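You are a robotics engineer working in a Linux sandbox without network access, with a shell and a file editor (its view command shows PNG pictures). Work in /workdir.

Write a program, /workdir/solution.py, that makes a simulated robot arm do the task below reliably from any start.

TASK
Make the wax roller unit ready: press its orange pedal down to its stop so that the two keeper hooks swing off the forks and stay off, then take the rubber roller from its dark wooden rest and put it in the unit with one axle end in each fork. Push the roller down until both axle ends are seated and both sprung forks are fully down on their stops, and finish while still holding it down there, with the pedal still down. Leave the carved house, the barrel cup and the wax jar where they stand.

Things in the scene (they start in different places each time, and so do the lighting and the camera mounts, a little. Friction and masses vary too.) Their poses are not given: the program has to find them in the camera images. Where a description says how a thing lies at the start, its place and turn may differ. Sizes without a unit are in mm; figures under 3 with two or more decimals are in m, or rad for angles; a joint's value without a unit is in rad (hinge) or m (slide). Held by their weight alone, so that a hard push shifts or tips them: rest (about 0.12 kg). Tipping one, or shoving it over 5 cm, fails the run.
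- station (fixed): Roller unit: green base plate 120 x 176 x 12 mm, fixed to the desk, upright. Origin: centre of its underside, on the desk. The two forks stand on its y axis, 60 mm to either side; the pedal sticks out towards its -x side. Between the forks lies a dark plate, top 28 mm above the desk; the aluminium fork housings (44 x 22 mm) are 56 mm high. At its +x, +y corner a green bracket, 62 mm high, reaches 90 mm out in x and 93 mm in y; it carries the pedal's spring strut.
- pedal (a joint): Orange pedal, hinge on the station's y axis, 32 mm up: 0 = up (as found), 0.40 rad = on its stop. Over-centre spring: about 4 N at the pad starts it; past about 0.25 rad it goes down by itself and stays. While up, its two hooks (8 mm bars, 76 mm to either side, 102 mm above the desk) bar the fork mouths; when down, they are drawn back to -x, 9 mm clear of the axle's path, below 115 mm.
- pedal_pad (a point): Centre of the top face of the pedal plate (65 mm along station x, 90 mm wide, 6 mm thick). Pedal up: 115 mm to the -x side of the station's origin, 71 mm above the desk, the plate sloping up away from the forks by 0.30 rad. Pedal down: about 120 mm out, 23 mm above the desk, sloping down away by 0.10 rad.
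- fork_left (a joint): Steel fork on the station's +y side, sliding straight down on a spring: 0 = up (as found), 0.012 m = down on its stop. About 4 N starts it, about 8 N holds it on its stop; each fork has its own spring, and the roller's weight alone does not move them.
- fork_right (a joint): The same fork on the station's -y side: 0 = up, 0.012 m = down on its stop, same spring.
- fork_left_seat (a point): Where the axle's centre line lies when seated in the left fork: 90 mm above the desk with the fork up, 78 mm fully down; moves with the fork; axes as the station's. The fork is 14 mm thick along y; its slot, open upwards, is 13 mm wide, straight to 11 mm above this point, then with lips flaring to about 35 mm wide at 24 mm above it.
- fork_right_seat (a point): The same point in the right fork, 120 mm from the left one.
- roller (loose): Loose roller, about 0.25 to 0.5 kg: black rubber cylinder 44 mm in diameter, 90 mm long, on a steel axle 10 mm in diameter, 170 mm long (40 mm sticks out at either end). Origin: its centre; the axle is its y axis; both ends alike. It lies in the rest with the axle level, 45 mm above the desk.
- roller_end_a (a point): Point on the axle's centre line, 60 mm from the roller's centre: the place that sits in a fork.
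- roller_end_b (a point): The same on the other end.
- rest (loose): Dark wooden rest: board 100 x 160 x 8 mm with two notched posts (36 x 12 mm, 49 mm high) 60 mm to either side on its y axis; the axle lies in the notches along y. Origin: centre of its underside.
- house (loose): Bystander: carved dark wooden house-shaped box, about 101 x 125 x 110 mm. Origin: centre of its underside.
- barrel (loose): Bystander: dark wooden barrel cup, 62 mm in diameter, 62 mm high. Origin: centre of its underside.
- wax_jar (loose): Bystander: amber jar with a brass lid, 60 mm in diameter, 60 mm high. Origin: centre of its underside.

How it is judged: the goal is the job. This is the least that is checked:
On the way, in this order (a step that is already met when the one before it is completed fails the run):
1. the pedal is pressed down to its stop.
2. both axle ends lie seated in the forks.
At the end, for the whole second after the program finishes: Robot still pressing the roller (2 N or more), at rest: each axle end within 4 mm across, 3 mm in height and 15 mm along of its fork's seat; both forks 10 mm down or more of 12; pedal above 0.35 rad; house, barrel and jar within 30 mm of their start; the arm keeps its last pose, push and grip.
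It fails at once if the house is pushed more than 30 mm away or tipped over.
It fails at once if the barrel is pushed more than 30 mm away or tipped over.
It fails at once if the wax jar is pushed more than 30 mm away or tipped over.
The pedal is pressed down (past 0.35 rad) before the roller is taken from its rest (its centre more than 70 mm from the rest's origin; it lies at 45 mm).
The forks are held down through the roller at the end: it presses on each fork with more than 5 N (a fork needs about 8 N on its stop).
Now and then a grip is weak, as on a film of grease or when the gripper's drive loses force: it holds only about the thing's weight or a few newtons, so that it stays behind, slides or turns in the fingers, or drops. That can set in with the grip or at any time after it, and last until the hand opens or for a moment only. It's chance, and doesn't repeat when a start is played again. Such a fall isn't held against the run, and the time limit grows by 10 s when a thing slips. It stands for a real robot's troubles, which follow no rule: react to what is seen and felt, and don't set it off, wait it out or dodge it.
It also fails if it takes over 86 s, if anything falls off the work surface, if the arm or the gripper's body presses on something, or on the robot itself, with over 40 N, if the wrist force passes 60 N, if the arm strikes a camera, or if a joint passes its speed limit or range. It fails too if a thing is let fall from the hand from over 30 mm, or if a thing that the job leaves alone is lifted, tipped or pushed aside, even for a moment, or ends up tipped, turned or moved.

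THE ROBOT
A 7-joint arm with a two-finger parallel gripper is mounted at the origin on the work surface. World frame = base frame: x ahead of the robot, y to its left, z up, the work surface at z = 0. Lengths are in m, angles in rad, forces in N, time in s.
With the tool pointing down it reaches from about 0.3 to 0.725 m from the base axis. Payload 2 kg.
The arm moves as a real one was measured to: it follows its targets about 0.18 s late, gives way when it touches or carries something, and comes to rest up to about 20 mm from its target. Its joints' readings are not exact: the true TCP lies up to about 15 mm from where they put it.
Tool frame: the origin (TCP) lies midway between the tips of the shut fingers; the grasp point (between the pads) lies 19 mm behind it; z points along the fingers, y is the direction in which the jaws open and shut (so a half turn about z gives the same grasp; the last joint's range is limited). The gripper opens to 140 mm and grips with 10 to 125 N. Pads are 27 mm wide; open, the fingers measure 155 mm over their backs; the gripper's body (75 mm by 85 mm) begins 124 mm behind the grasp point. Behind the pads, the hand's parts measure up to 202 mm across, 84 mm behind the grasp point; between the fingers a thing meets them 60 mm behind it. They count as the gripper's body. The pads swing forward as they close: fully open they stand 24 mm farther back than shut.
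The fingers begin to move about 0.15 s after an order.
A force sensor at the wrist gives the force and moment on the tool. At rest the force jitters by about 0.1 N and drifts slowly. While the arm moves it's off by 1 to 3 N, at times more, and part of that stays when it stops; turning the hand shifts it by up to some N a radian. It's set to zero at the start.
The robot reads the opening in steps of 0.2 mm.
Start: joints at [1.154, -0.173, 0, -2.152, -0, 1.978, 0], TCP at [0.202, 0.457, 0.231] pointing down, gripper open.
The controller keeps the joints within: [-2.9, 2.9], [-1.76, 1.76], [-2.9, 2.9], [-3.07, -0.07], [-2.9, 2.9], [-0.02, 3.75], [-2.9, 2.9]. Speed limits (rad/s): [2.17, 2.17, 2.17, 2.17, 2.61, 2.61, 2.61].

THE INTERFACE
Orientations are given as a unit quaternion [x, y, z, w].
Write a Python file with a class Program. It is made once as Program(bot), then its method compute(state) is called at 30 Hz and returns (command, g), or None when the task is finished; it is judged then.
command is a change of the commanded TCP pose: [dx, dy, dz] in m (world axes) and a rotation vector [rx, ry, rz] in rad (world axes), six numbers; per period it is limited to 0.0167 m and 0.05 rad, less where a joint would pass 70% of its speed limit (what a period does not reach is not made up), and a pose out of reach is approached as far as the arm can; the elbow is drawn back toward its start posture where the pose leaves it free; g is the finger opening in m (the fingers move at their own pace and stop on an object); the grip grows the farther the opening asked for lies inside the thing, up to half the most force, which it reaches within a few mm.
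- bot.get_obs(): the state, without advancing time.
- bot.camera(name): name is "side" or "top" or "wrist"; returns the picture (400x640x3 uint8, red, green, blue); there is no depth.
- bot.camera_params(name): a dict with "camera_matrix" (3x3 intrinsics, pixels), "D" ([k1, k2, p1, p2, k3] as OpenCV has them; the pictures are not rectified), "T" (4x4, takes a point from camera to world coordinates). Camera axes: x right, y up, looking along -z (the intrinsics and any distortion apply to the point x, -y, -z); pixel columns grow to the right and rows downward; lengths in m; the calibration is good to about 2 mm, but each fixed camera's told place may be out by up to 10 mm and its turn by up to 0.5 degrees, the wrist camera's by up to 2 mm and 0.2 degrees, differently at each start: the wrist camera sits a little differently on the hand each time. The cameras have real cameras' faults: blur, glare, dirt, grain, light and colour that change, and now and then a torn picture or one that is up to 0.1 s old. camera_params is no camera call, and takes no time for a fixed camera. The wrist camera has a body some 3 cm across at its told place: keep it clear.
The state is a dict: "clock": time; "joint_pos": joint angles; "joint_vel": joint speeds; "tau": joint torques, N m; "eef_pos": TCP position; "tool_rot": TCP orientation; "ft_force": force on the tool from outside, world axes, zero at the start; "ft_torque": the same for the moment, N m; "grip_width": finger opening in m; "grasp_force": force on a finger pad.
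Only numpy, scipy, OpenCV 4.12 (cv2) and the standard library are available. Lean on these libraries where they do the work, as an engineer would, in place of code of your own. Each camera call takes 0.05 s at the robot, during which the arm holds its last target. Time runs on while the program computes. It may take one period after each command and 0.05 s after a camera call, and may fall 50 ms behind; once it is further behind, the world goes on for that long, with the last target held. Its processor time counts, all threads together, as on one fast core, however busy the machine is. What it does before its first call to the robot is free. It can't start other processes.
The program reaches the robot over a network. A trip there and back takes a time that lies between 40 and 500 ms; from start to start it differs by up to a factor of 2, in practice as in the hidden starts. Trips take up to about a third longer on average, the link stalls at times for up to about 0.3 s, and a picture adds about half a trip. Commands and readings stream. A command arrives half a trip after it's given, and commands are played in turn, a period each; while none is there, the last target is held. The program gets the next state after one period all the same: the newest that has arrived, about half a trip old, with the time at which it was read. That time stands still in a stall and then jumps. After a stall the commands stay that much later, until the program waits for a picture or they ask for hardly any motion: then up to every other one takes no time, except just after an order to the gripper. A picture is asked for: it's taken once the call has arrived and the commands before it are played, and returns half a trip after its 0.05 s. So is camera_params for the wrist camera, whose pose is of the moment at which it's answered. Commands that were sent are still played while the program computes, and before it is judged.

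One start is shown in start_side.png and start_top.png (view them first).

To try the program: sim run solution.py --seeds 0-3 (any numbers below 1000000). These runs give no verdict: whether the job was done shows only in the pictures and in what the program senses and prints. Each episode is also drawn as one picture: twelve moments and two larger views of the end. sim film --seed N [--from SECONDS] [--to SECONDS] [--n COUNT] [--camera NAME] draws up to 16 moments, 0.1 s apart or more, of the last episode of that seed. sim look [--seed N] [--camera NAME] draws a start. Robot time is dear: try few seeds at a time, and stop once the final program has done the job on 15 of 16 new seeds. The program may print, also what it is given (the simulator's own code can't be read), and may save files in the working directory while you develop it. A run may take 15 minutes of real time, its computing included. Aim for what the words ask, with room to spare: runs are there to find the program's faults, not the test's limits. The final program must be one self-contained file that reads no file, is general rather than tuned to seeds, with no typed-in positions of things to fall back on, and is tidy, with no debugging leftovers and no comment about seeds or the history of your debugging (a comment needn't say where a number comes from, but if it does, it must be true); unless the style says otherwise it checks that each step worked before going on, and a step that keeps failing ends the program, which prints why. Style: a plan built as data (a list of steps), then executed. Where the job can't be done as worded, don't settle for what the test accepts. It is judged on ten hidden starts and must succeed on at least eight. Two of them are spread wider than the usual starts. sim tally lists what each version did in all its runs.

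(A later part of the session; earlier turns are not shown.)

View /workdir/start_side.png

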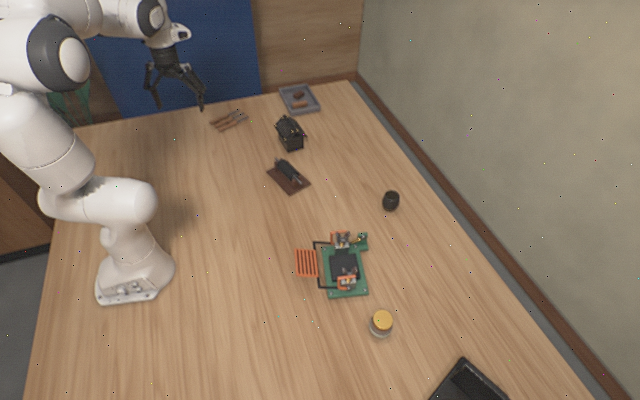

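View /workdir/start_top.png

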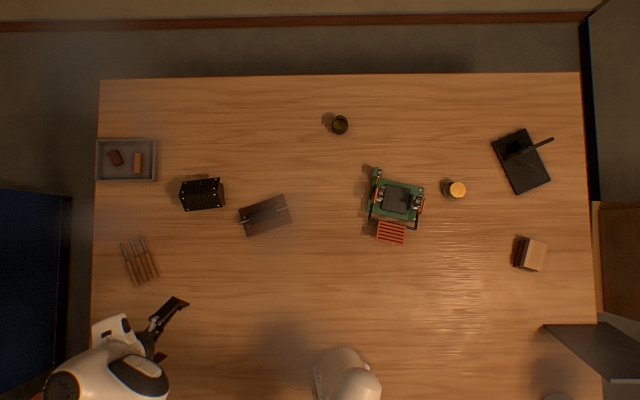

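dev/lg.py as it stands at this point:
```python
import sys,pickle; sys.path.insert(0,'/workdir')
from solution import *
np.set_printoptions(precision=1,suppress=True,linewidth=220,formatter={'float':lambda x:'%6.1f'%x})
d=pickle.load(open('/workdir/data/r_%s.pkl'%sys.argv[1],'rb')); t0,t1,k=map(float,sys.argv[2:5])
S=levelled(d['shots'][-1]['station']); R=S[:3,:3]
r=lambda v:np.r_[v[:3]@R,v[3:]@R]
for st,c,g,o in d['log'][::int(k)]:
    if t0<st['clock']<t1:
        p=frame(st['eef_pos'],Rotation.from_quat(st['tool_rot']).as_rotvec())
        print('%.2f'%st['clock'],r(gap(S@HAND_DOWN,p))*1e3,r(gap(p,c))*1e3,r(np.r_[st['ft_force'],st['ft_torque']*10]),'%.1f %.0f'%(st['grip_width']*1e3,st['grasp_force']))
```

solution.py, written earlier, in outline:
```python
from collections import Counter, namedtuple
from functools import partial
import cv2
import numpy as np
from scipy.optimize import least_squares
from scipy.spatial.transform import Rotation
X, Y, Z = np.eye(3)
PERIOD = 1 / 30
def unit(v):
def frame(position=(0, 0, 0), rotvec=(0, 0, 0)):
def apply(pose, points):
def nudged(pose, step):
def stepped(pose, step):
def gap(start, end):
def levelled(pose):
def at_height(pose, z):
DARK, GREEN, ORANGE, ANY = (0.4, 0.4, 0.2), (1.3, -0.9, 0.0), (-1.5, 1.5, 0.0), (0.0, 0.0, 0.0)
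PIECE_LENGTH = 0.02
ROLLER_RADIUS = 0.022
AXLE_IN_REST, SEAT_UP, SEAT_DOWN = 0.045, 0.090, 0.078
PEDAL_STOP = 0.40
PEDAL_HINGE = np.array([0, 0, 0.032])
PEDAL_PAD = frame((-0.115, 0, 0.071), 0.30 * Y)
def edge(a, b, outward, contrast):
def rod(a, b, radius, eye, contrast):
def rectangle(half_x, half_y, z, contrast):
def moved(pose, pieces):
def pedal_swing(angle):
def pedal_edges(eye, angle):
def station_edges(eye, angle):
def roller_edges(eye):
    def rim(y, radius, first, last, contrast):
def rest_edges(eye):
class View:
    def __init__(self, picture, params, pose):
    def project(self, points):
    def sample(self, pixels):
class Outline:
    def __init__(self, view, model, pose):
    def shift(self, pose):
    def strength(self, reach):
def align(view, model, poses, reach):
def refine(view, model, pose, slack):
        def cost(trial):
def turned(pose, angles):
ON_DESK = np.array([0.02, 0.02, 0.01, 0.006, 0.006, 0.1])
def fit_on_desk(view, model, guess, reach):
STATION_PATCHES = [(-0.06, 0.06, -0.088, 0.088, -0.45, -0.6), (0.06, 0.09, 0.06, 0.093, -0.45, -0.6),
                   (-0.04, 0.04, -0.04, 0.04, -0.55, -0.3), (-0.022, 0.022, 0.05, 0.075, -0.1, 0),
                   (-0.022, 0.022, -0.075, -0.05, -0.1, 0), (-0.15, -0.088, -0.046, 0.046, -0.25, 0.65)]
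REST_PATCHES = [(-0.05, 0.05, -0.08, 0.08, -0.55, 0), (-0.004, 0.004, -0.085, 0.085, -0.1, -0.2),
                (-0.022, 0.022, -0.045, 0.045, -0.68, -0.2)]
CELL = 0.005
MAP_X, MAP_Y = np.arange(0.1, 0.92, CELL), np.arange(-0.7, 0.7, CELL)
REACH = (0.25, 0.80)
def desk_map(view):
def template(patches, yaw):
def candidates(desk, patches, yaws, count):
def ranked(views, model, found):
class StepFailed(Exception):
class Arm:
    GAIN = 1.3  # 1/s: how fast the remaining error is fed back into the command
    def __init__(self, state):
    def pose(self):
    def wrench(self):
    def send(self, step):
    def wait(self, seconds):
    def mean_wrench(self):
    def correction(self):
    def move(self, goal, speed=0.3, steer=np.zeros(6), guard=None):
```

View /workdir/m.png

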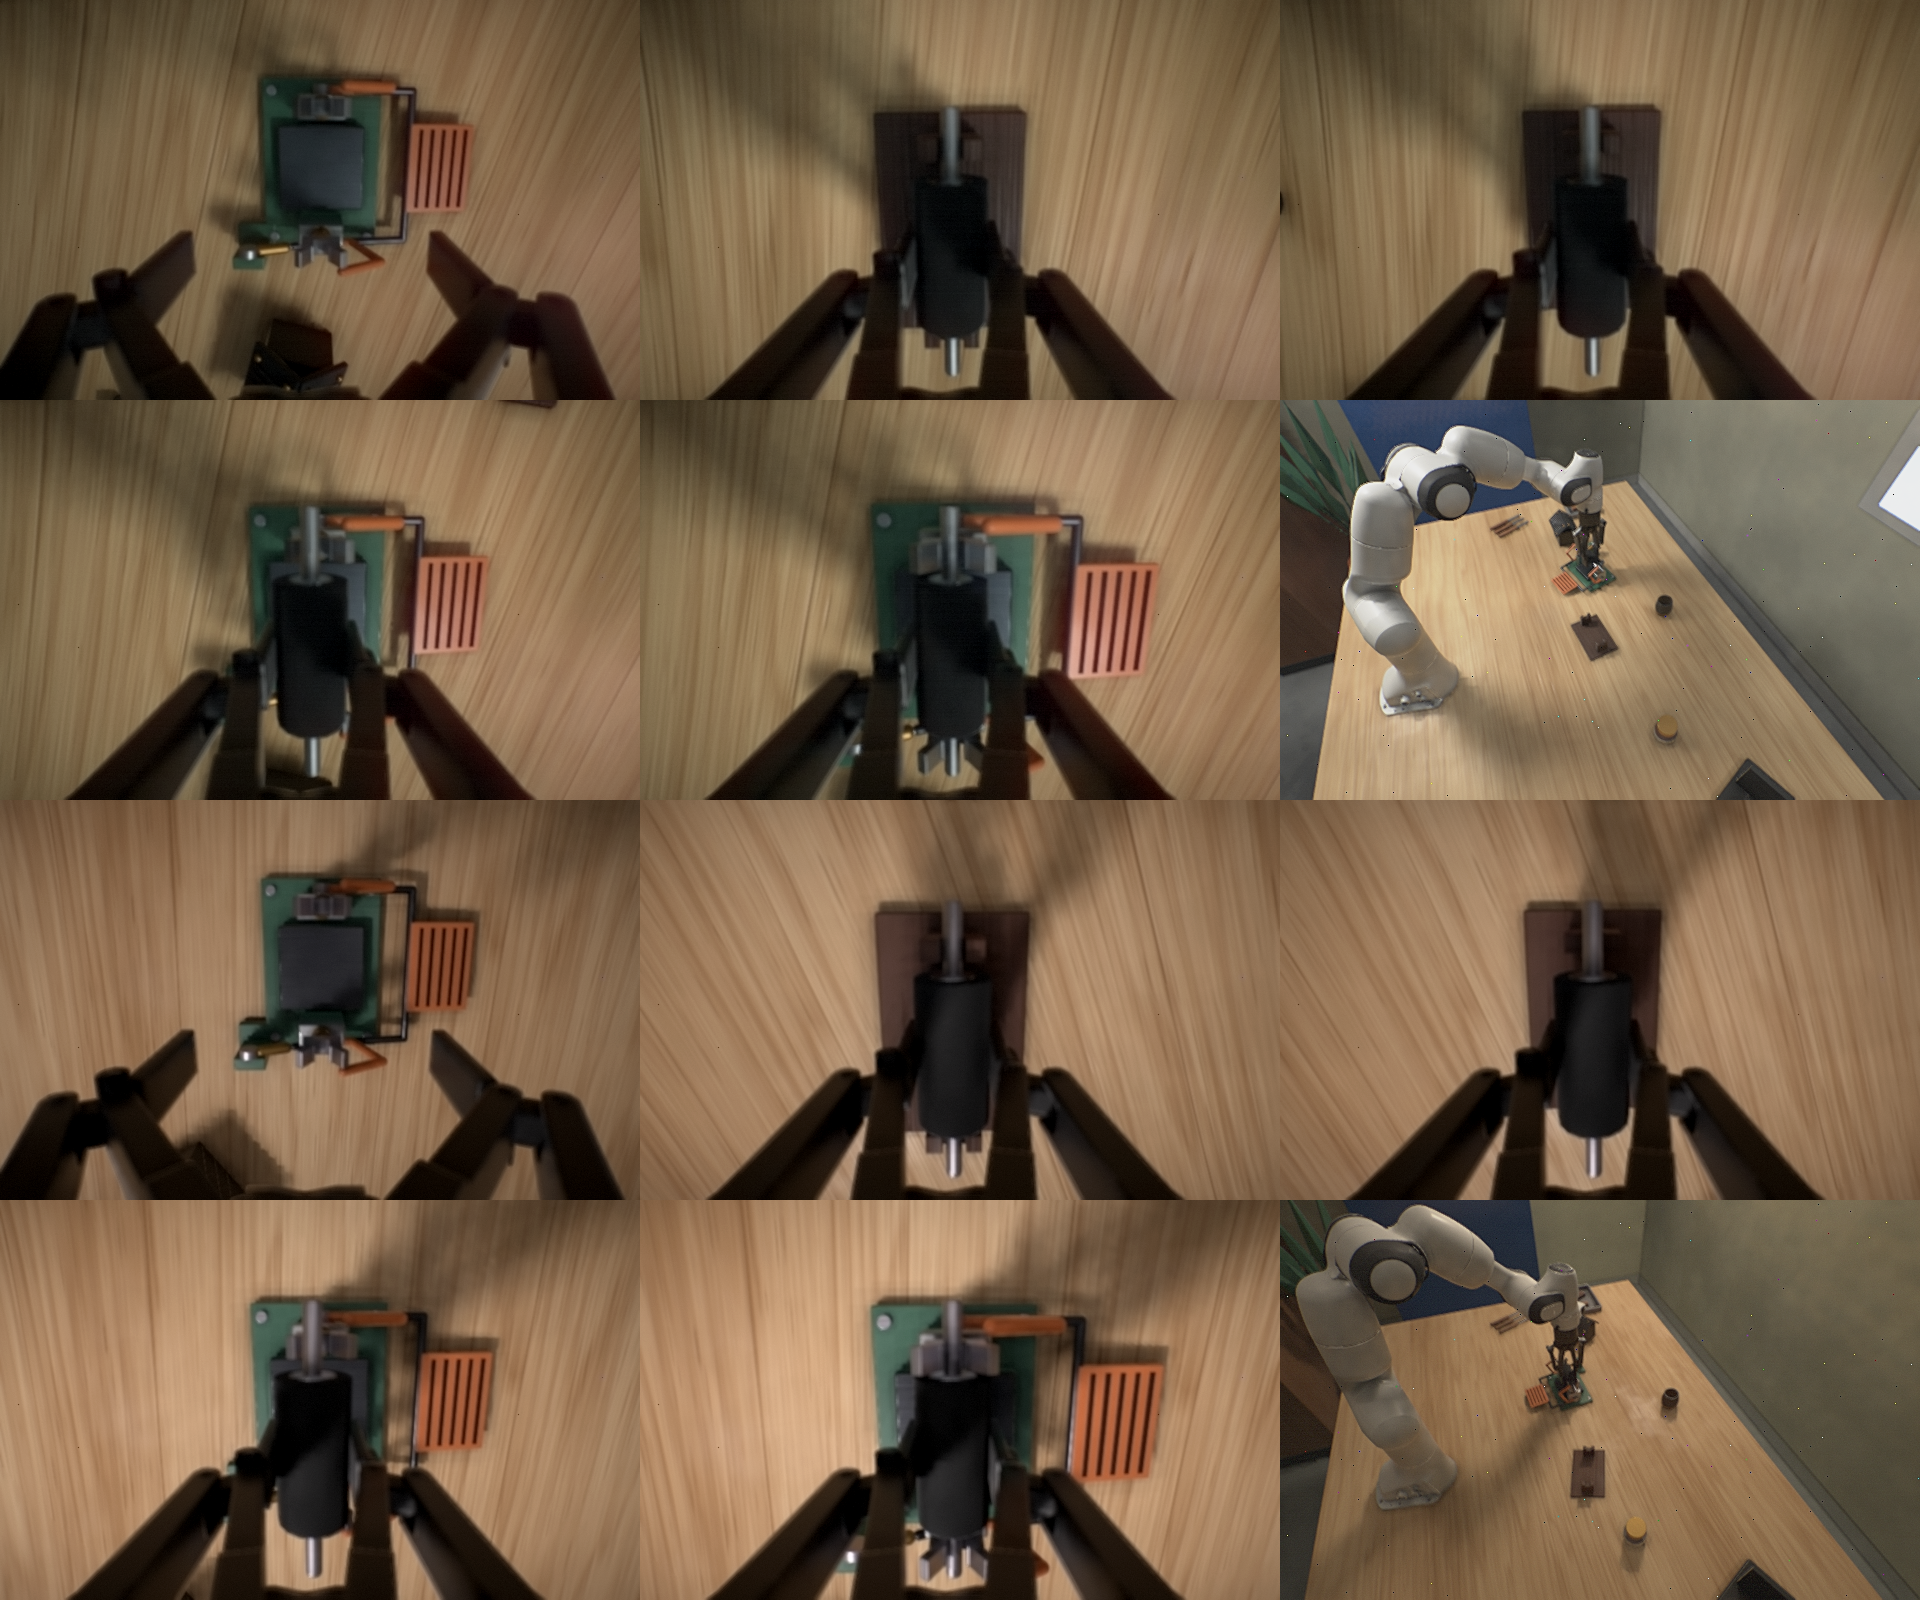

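```bash
cd /workdir; cat > dev/dr.py <<'E'
import sys,pickle,glob,time; sys.path.insert(0,'/workdir')
from solution import *
np.set_printoptions(precision=1,suppress=True,linewidth=200)
def tool(st): return frame(st['eef_pos'],Rotation.from_quat(st['tool_rot']).as_rotvec())
def load(t): return pickle.load(open(f'/workdir/data/r_{t}.pkl','rb'))
def view(d,i):
    s=d['shots'][i]; c=d['cams'][s['name']]
    return View(s['im'],c,tool(s['st'])@d['mount'] if s['name']=='wrist' else c['T'])
def draw(v,model,P,S=3,w=70,h=150):
    o=Outline(v,model,P); c=o.pixels.mean(0).astype(int); x0,y0=max(c[0]-w,0),max(min(c[1]-h,400-2*h),0)
    out=cv2.resize((255*(v.image[y0:y0+2*h,x0:x0+2*w]/255.)**.55).astype('uint8'),None,fx=S,fy=S,interpolation=cv2.INTER_CUBIC)
    of,s=o.strength(1)
    for a,b,m in zip(o.a,o.b,s.max(1)):
        f=lambda p:tuple((((p-[x0,y0]+.5)*S-.5)*16).astype(int))
        cv2.line(out,f(a),f(b),(0,255,255) if m>.1 else (255,0,0),1,cv2.LINE_AA,4)
    return cv2.copyMakeBorder(out,0,2*h*S-out.shape[0],0,2*w*S-out.shape[1],0)[...,::-1]
E
cat > dev/t3.py <<'E'
from dr import *
ims=[]
for t in (427281,454781,442217):
    d=load(t); v=view(d,6); s,r=fit_on_desk(v,rest_edges,d['shots'][6]['rest'],.04)
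    ro = align(v, roller_edges, [r @ frame(AXLE_IN_REST * Z)], 0.008)[1]
    s,ro=refine(v, roller_edges, ro, np.array([0.003, 0.01, 0.001, 0.002, 0.001, 0.03])); ims.append(draw(v,roller_edges,ro))
    if t==442217: continue
    for i in range(8,12):
        v=view(d,i); T=tool(d['shots'][i]['st']); N=T@np.linalg.inv(HAND_DOWN)@frame(.025*Z)
        P=align(v,roller_edges,[N@frame(z*Z) for z in (-.008,-.004,0,.004,.008)],.006)[1]
        s,P=refine(v,roller_edges,P,np.array([.003,.01,.01,.05,.001,.02])); print(t,i,round(s,2),gap(np.eye(4),np.linalg.inv(N)@P)*1e3)
        if i in(9,11):ims.append(draw(v,roller_edges,P))
    L=d['log']; w=np.array([np.r_[l[0]['ft_force'],l[0]['ft_torque']] for l in L]); c=np.array([l[0]['clock'] for l in L])
    for a,b in ((10.0,12.2) if t==427281 else (9.2,11.2),(c[-1]-6,c[-1])):
        W=w[(c>a)&(c<b)]; A=np.c_[W[:,:3],np.ones(len(W))]; print(np.linalg.lstsq(A,W[:,3:])[0][:3].T*1e3)
ims.append(ims[0]*0)
cv2.imwrite('/workdir/m.png',np.vstack([np.hstack(ims[:4]),np.hstack(ims[4:])]))
E
cd dev; python3 t3.py; python3 lg.py 454781 31 41 6
```

View /workdir/m.png

```text
427281 8 0.63 [ 1.8  2.5 -4.5 -0.   0.  14.4]
427281 9 0.8 [ 1.1  2.4 -5.5 16.2 -0.   5.9]
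427281 10 0.76 [ 1.4  1.8 -5.  30.4 -0.  13.9]
427281 11 0.54 [ 1.7  1.5 -4.4 17.8 -0.  15.4]
[[  95.    14.   -21.3]
 [-158.7  -22.5   58.2]
 [  -4.     4.6   -1.4]]
[[ 127.3   53.8    2.2]
 [-267.3  -95.7   12.7]
 [  18.2  -10.3   -1.9]]
454781 8 0.66 [ -0.4   7.6  -6.  -54.2   0.    2.3]
454781 9 0.5 [ -0.8   5.6 -10.1  45.8   0.   -3.3]
454781 10 0.6 [ -1.4   5.7 -10.3  56.5   0.  -11.4]
454781 11 0.51 [-0.4  3.7  1.4 71.7  0.  -0.5]
[[  55.9    5.   -47.9]
 [-171.9   45.1   67.4]
 [  -2.2  -15.6   -3.5]]
[[  66.2  108.2   15.1]
 [-195.1 -121.4   37.7]
 [ -25.7   -5.6   -7.1]]
31.18 [   3.1    0.9  109.5    2.3  -10.4    0.1] [   2.3   -5.2   18.5  -22.3   -8.4  -14.5] [  -0.2    0.3   -4.7   -0.4   -0.2   -0.1] 41.5 62
31.71 [   1.6    0.1  110.0   -0.4   -5.3   -0.0] [   3.8   -4.4   18.0  -19.7  -13.3  -14.3] [  -0.4    0.1   -4.8   -0.6   -0.4   -0.0] 41.5 62
31.91 [   1.6    0.0  110.0   -0.5   -5.4   -0.2] [   3.3   -4.3   15.7  -19.4  -11.9  -14.1] [  -0.2    0.2   -5.1   -0.4   -0.5    0.3] 41.5 62
32.09 [   1.5   -0.1  110.0   -0.9   -5.2   -0.1] [   3.0   -4.2   10.8  -18.9  -10.7  -14.2] [  -0.4    0.0   -5.0   -0.5   -0.3    0.0] 41.5 62
32.30 [   1.5   -0.1  109.9   -1.2   -5.2   -0.1] [   2.6   -4.1    4.0  -18.3   -9.3  -14.2] [  -0.4    0.3   -4.8   -0.4   -0.4    0.1] 41.5 62
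32.51 [   1.5   -0.3  109.8   -1.6   -5.0   -0.2] [   2.3   -3.9   -3.6  -17.6   -8.1  -14.1] [  -0.6    0.0   -4.7   -0.4   -0.7   -0.0] 41.5 62
32.71 [  -0.8   -1.2  105.9   -4.0    2.3   -0.4] [   4.4   -2.8   -7.5  -14.4  -15.0  -13.8] [   0.5    0.4   -4.1   -0.1   -0.9   -0.0] 41.5 62
32.91 [  -4.2   -2.3   98.3   -7.6   13.9   -0.5] [   8.6   -1.1   -6.9   -9.3  -29.0  -13.5] [  -0.4   -0.0   -4.6   -0.3   -0.7   -0.1] 41.5 62
33.11 [  -4.3   -2.2   90.1   -7.3   15.2   -0.5] [   9.9   -0.6   -4.1   -7.6  -34.2  -13.4] [  -0.7    0.1   -4.5   -0.1   -1.2   -0.0] 41.5 62
33.28 [  -3.5   -1.8   83.8   -6.1   13.2   -0.5] [  10.1   -0.5   -0.5   -7.1  -35.8  -13.5] [  -0.3   -0.0   -4.7   -0.3   -1.1    0.0] 41.5 62
33.48 [  -2.4   -1.2   78.3   -4.5    9.6   -0.4] [   9.2   -0.9    2.1   -7.3  -35.1  -13.5] [  -0.9   -0.2   -4.8   -0.2   -1.0   -0.0] 41.5 62
33.71 [  -2.1   -0.8   75.2   -3.8    7.5    0.2] [   8.9   -1.3    1.2   -7.0  -35.1  -14.1] [  -0.8    0.7   -4.6   -0.1    0.6    0.4] 41.5 62
33.91 [  -2.0   -0.7   73.0   -2.8    4.1    0.5] [   8.8   -1.5   -0.6   -7.1  -33.1  -14.6] [  -0.8    0.4   -4.7   -0.0    0.6    0.3] 41.5 62
34.09 [  -1.9   -0.8   69.3   -1.9    1.7    0.3] [   8.7   -1.4   -1.0   -7.4  -31.3  -14.5] [  -0.4   -0.1   -4.7   -0.2    0.4    0.2] 41.5 62
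34.31 [  -1.8   -0.9   64.8   -1.3    0.1   -0.1] [   8.6   -1.2   -0.4   -7.6  -29.9  -14.2] [  -2.2   -0.2    0.7   -0.3    6.9    0.4] 41.5 63
34.50 [  -1.8   -0.9   64.8   -1.5   -0.1    0.1] [   8.6   -1.2   -4.4   -7.0  -29.8  -14.3] [  -3.1   -0.7    1.7   -1.7    9.0    0.5] 41.5 62
34.71 [  -1.8   -0.9   64.5   -1.6   -0.7    0.2] [   8.7   -1.2   -8.1   -6.4  -29.1  -14.5] [  -3.1   -0.4    3.3   -1.9    9.4    0.2] 41.5 63
34.90 [  -1.8   -0.9   63.7   -1.2   -2.6    0.3] [   8.6   -1.2  -11.3   -6.5  -26.7  -14.7] [  -2.9   -0.4    4.2   -1.7    9.7    0.3] 41.5 63
35.11 [  -1.8   -0.8   62.3   -0.1   -6.0    0.4] [   8.6   -1.3  -13.9   -7.3  -22.2  -14.9] [  -3.1   -0.3    4.9   -1.6    9.8    0.1] 41.5 63
35.31 [  -1.7   -0.8   60.8    0.6   -8.4    0.5] [   8.5   -1.4  -16.4   -8.2  -17.8  -15.2] [  -3.8   -0.4    6.1   -1.4   10.4    0.1] 41.5 63
35.51 [  -1.7   -0.8   58.7    0.6   -8.6    0.6] [   8.5   -1.4  -18.0   -8.3  -15.4  -15.3] [  -4.1   -0.4    7.2   -1.3   11.7    0.1] 41.5 63
35.69 [  -1.7   -0.7   56.8    0.3   -7.7    0.6] [   8.5   -1.4  -19.6   -8.2  -14.1  -15.5] [  -3.7   -0.3    8.5   -1.3   12.6    0.1] 41.5 63
35.89 [  -1.7   -0.7   54.9   -0.1   -6.9    0.7] [   8.5   -1.4  -20.9   -7.9  -13.1  -15.7] [  -4.2   -0.5    9.3   -1.5   13.5    0.3] 41.5 63
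36.11 [  -1.7   -0.7   53.0   -0.4   -6.0    0.7] [   8.6   -1.4  -21.9   -7.4  -12.3  -15.9] [  -4.4   -0.3   10.2   -1.4   14.4    0.3] 41.5 63
36.31 [  -1.7   -0.7   52.4   -0.6   -5.8    0.7] [   8.6   -1.4  -23.6   -7.1  -11.1  -16.1] [  -5.7   -0.6   12.6   -1.5   17.3    0.4] 41.5 63
36.49 [  -1.7   -0.8   52.3   -0.8   -5.8    0.8] [   8.6   -1.4  -25.6   -6.8   -9.6  -16.4] [  -5.9   -0.6   13.8   -1.4   18.2    0.1] 41.5 64
36.69 [  -1.8   -0.8   52.3   -0.9   -5.7    0.8] [   8.6   -1.4  -27.2   -6.4   -8.1  -16.6] [  -6.2   -0.5   14.8   -1.1   19.0    0.2] 41.5 64
36.91 [  -1.8   -0.8   52.2   -1.0   -5.7    0.9] [   8.6   -1.3  -28.6   -6.1   -6.6  -16.9] [  -6.3   -0.4   16.2   -1.2   20.1    0.2] 41.5 64
37.08 [  -1.8   -0.8   52.2   -1.1   -5.7    0.9] [   8.6   -1.3  -29.7   -5.7   -5.2  -17.1] [  -6.6   -0.6   16.9   -1.1   20.6    0.1] 41.5 64
37.31 [  -1.8   -0.8   52.2   -1.2   -5.7    0.9] [   8.6   -1.3  -30.6   -5.3   -3.7  -17.4] [  -6.6   -0.4   18.0   -0.7   21.3    0.2] 41.5 64
37.51 [  -1.8   -0.8   52.2   -1.3   -5.7    0.9] [   8.6   -1.3  -31.3   -4.9   -2.2  -17.7] [  -6.7   -0.4   18.5   -0.7   21.7    0.1] 41.5 64
37.71 [  -1.8   -0.8   52.1   -1.4   -5.7    1.0] [   8.6   -1.3  -31.9   -4.5   -0.8  -17.9] [  -6.9   -0.3   18.9   -0.5   21.9    0.2] 41.5 64
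```

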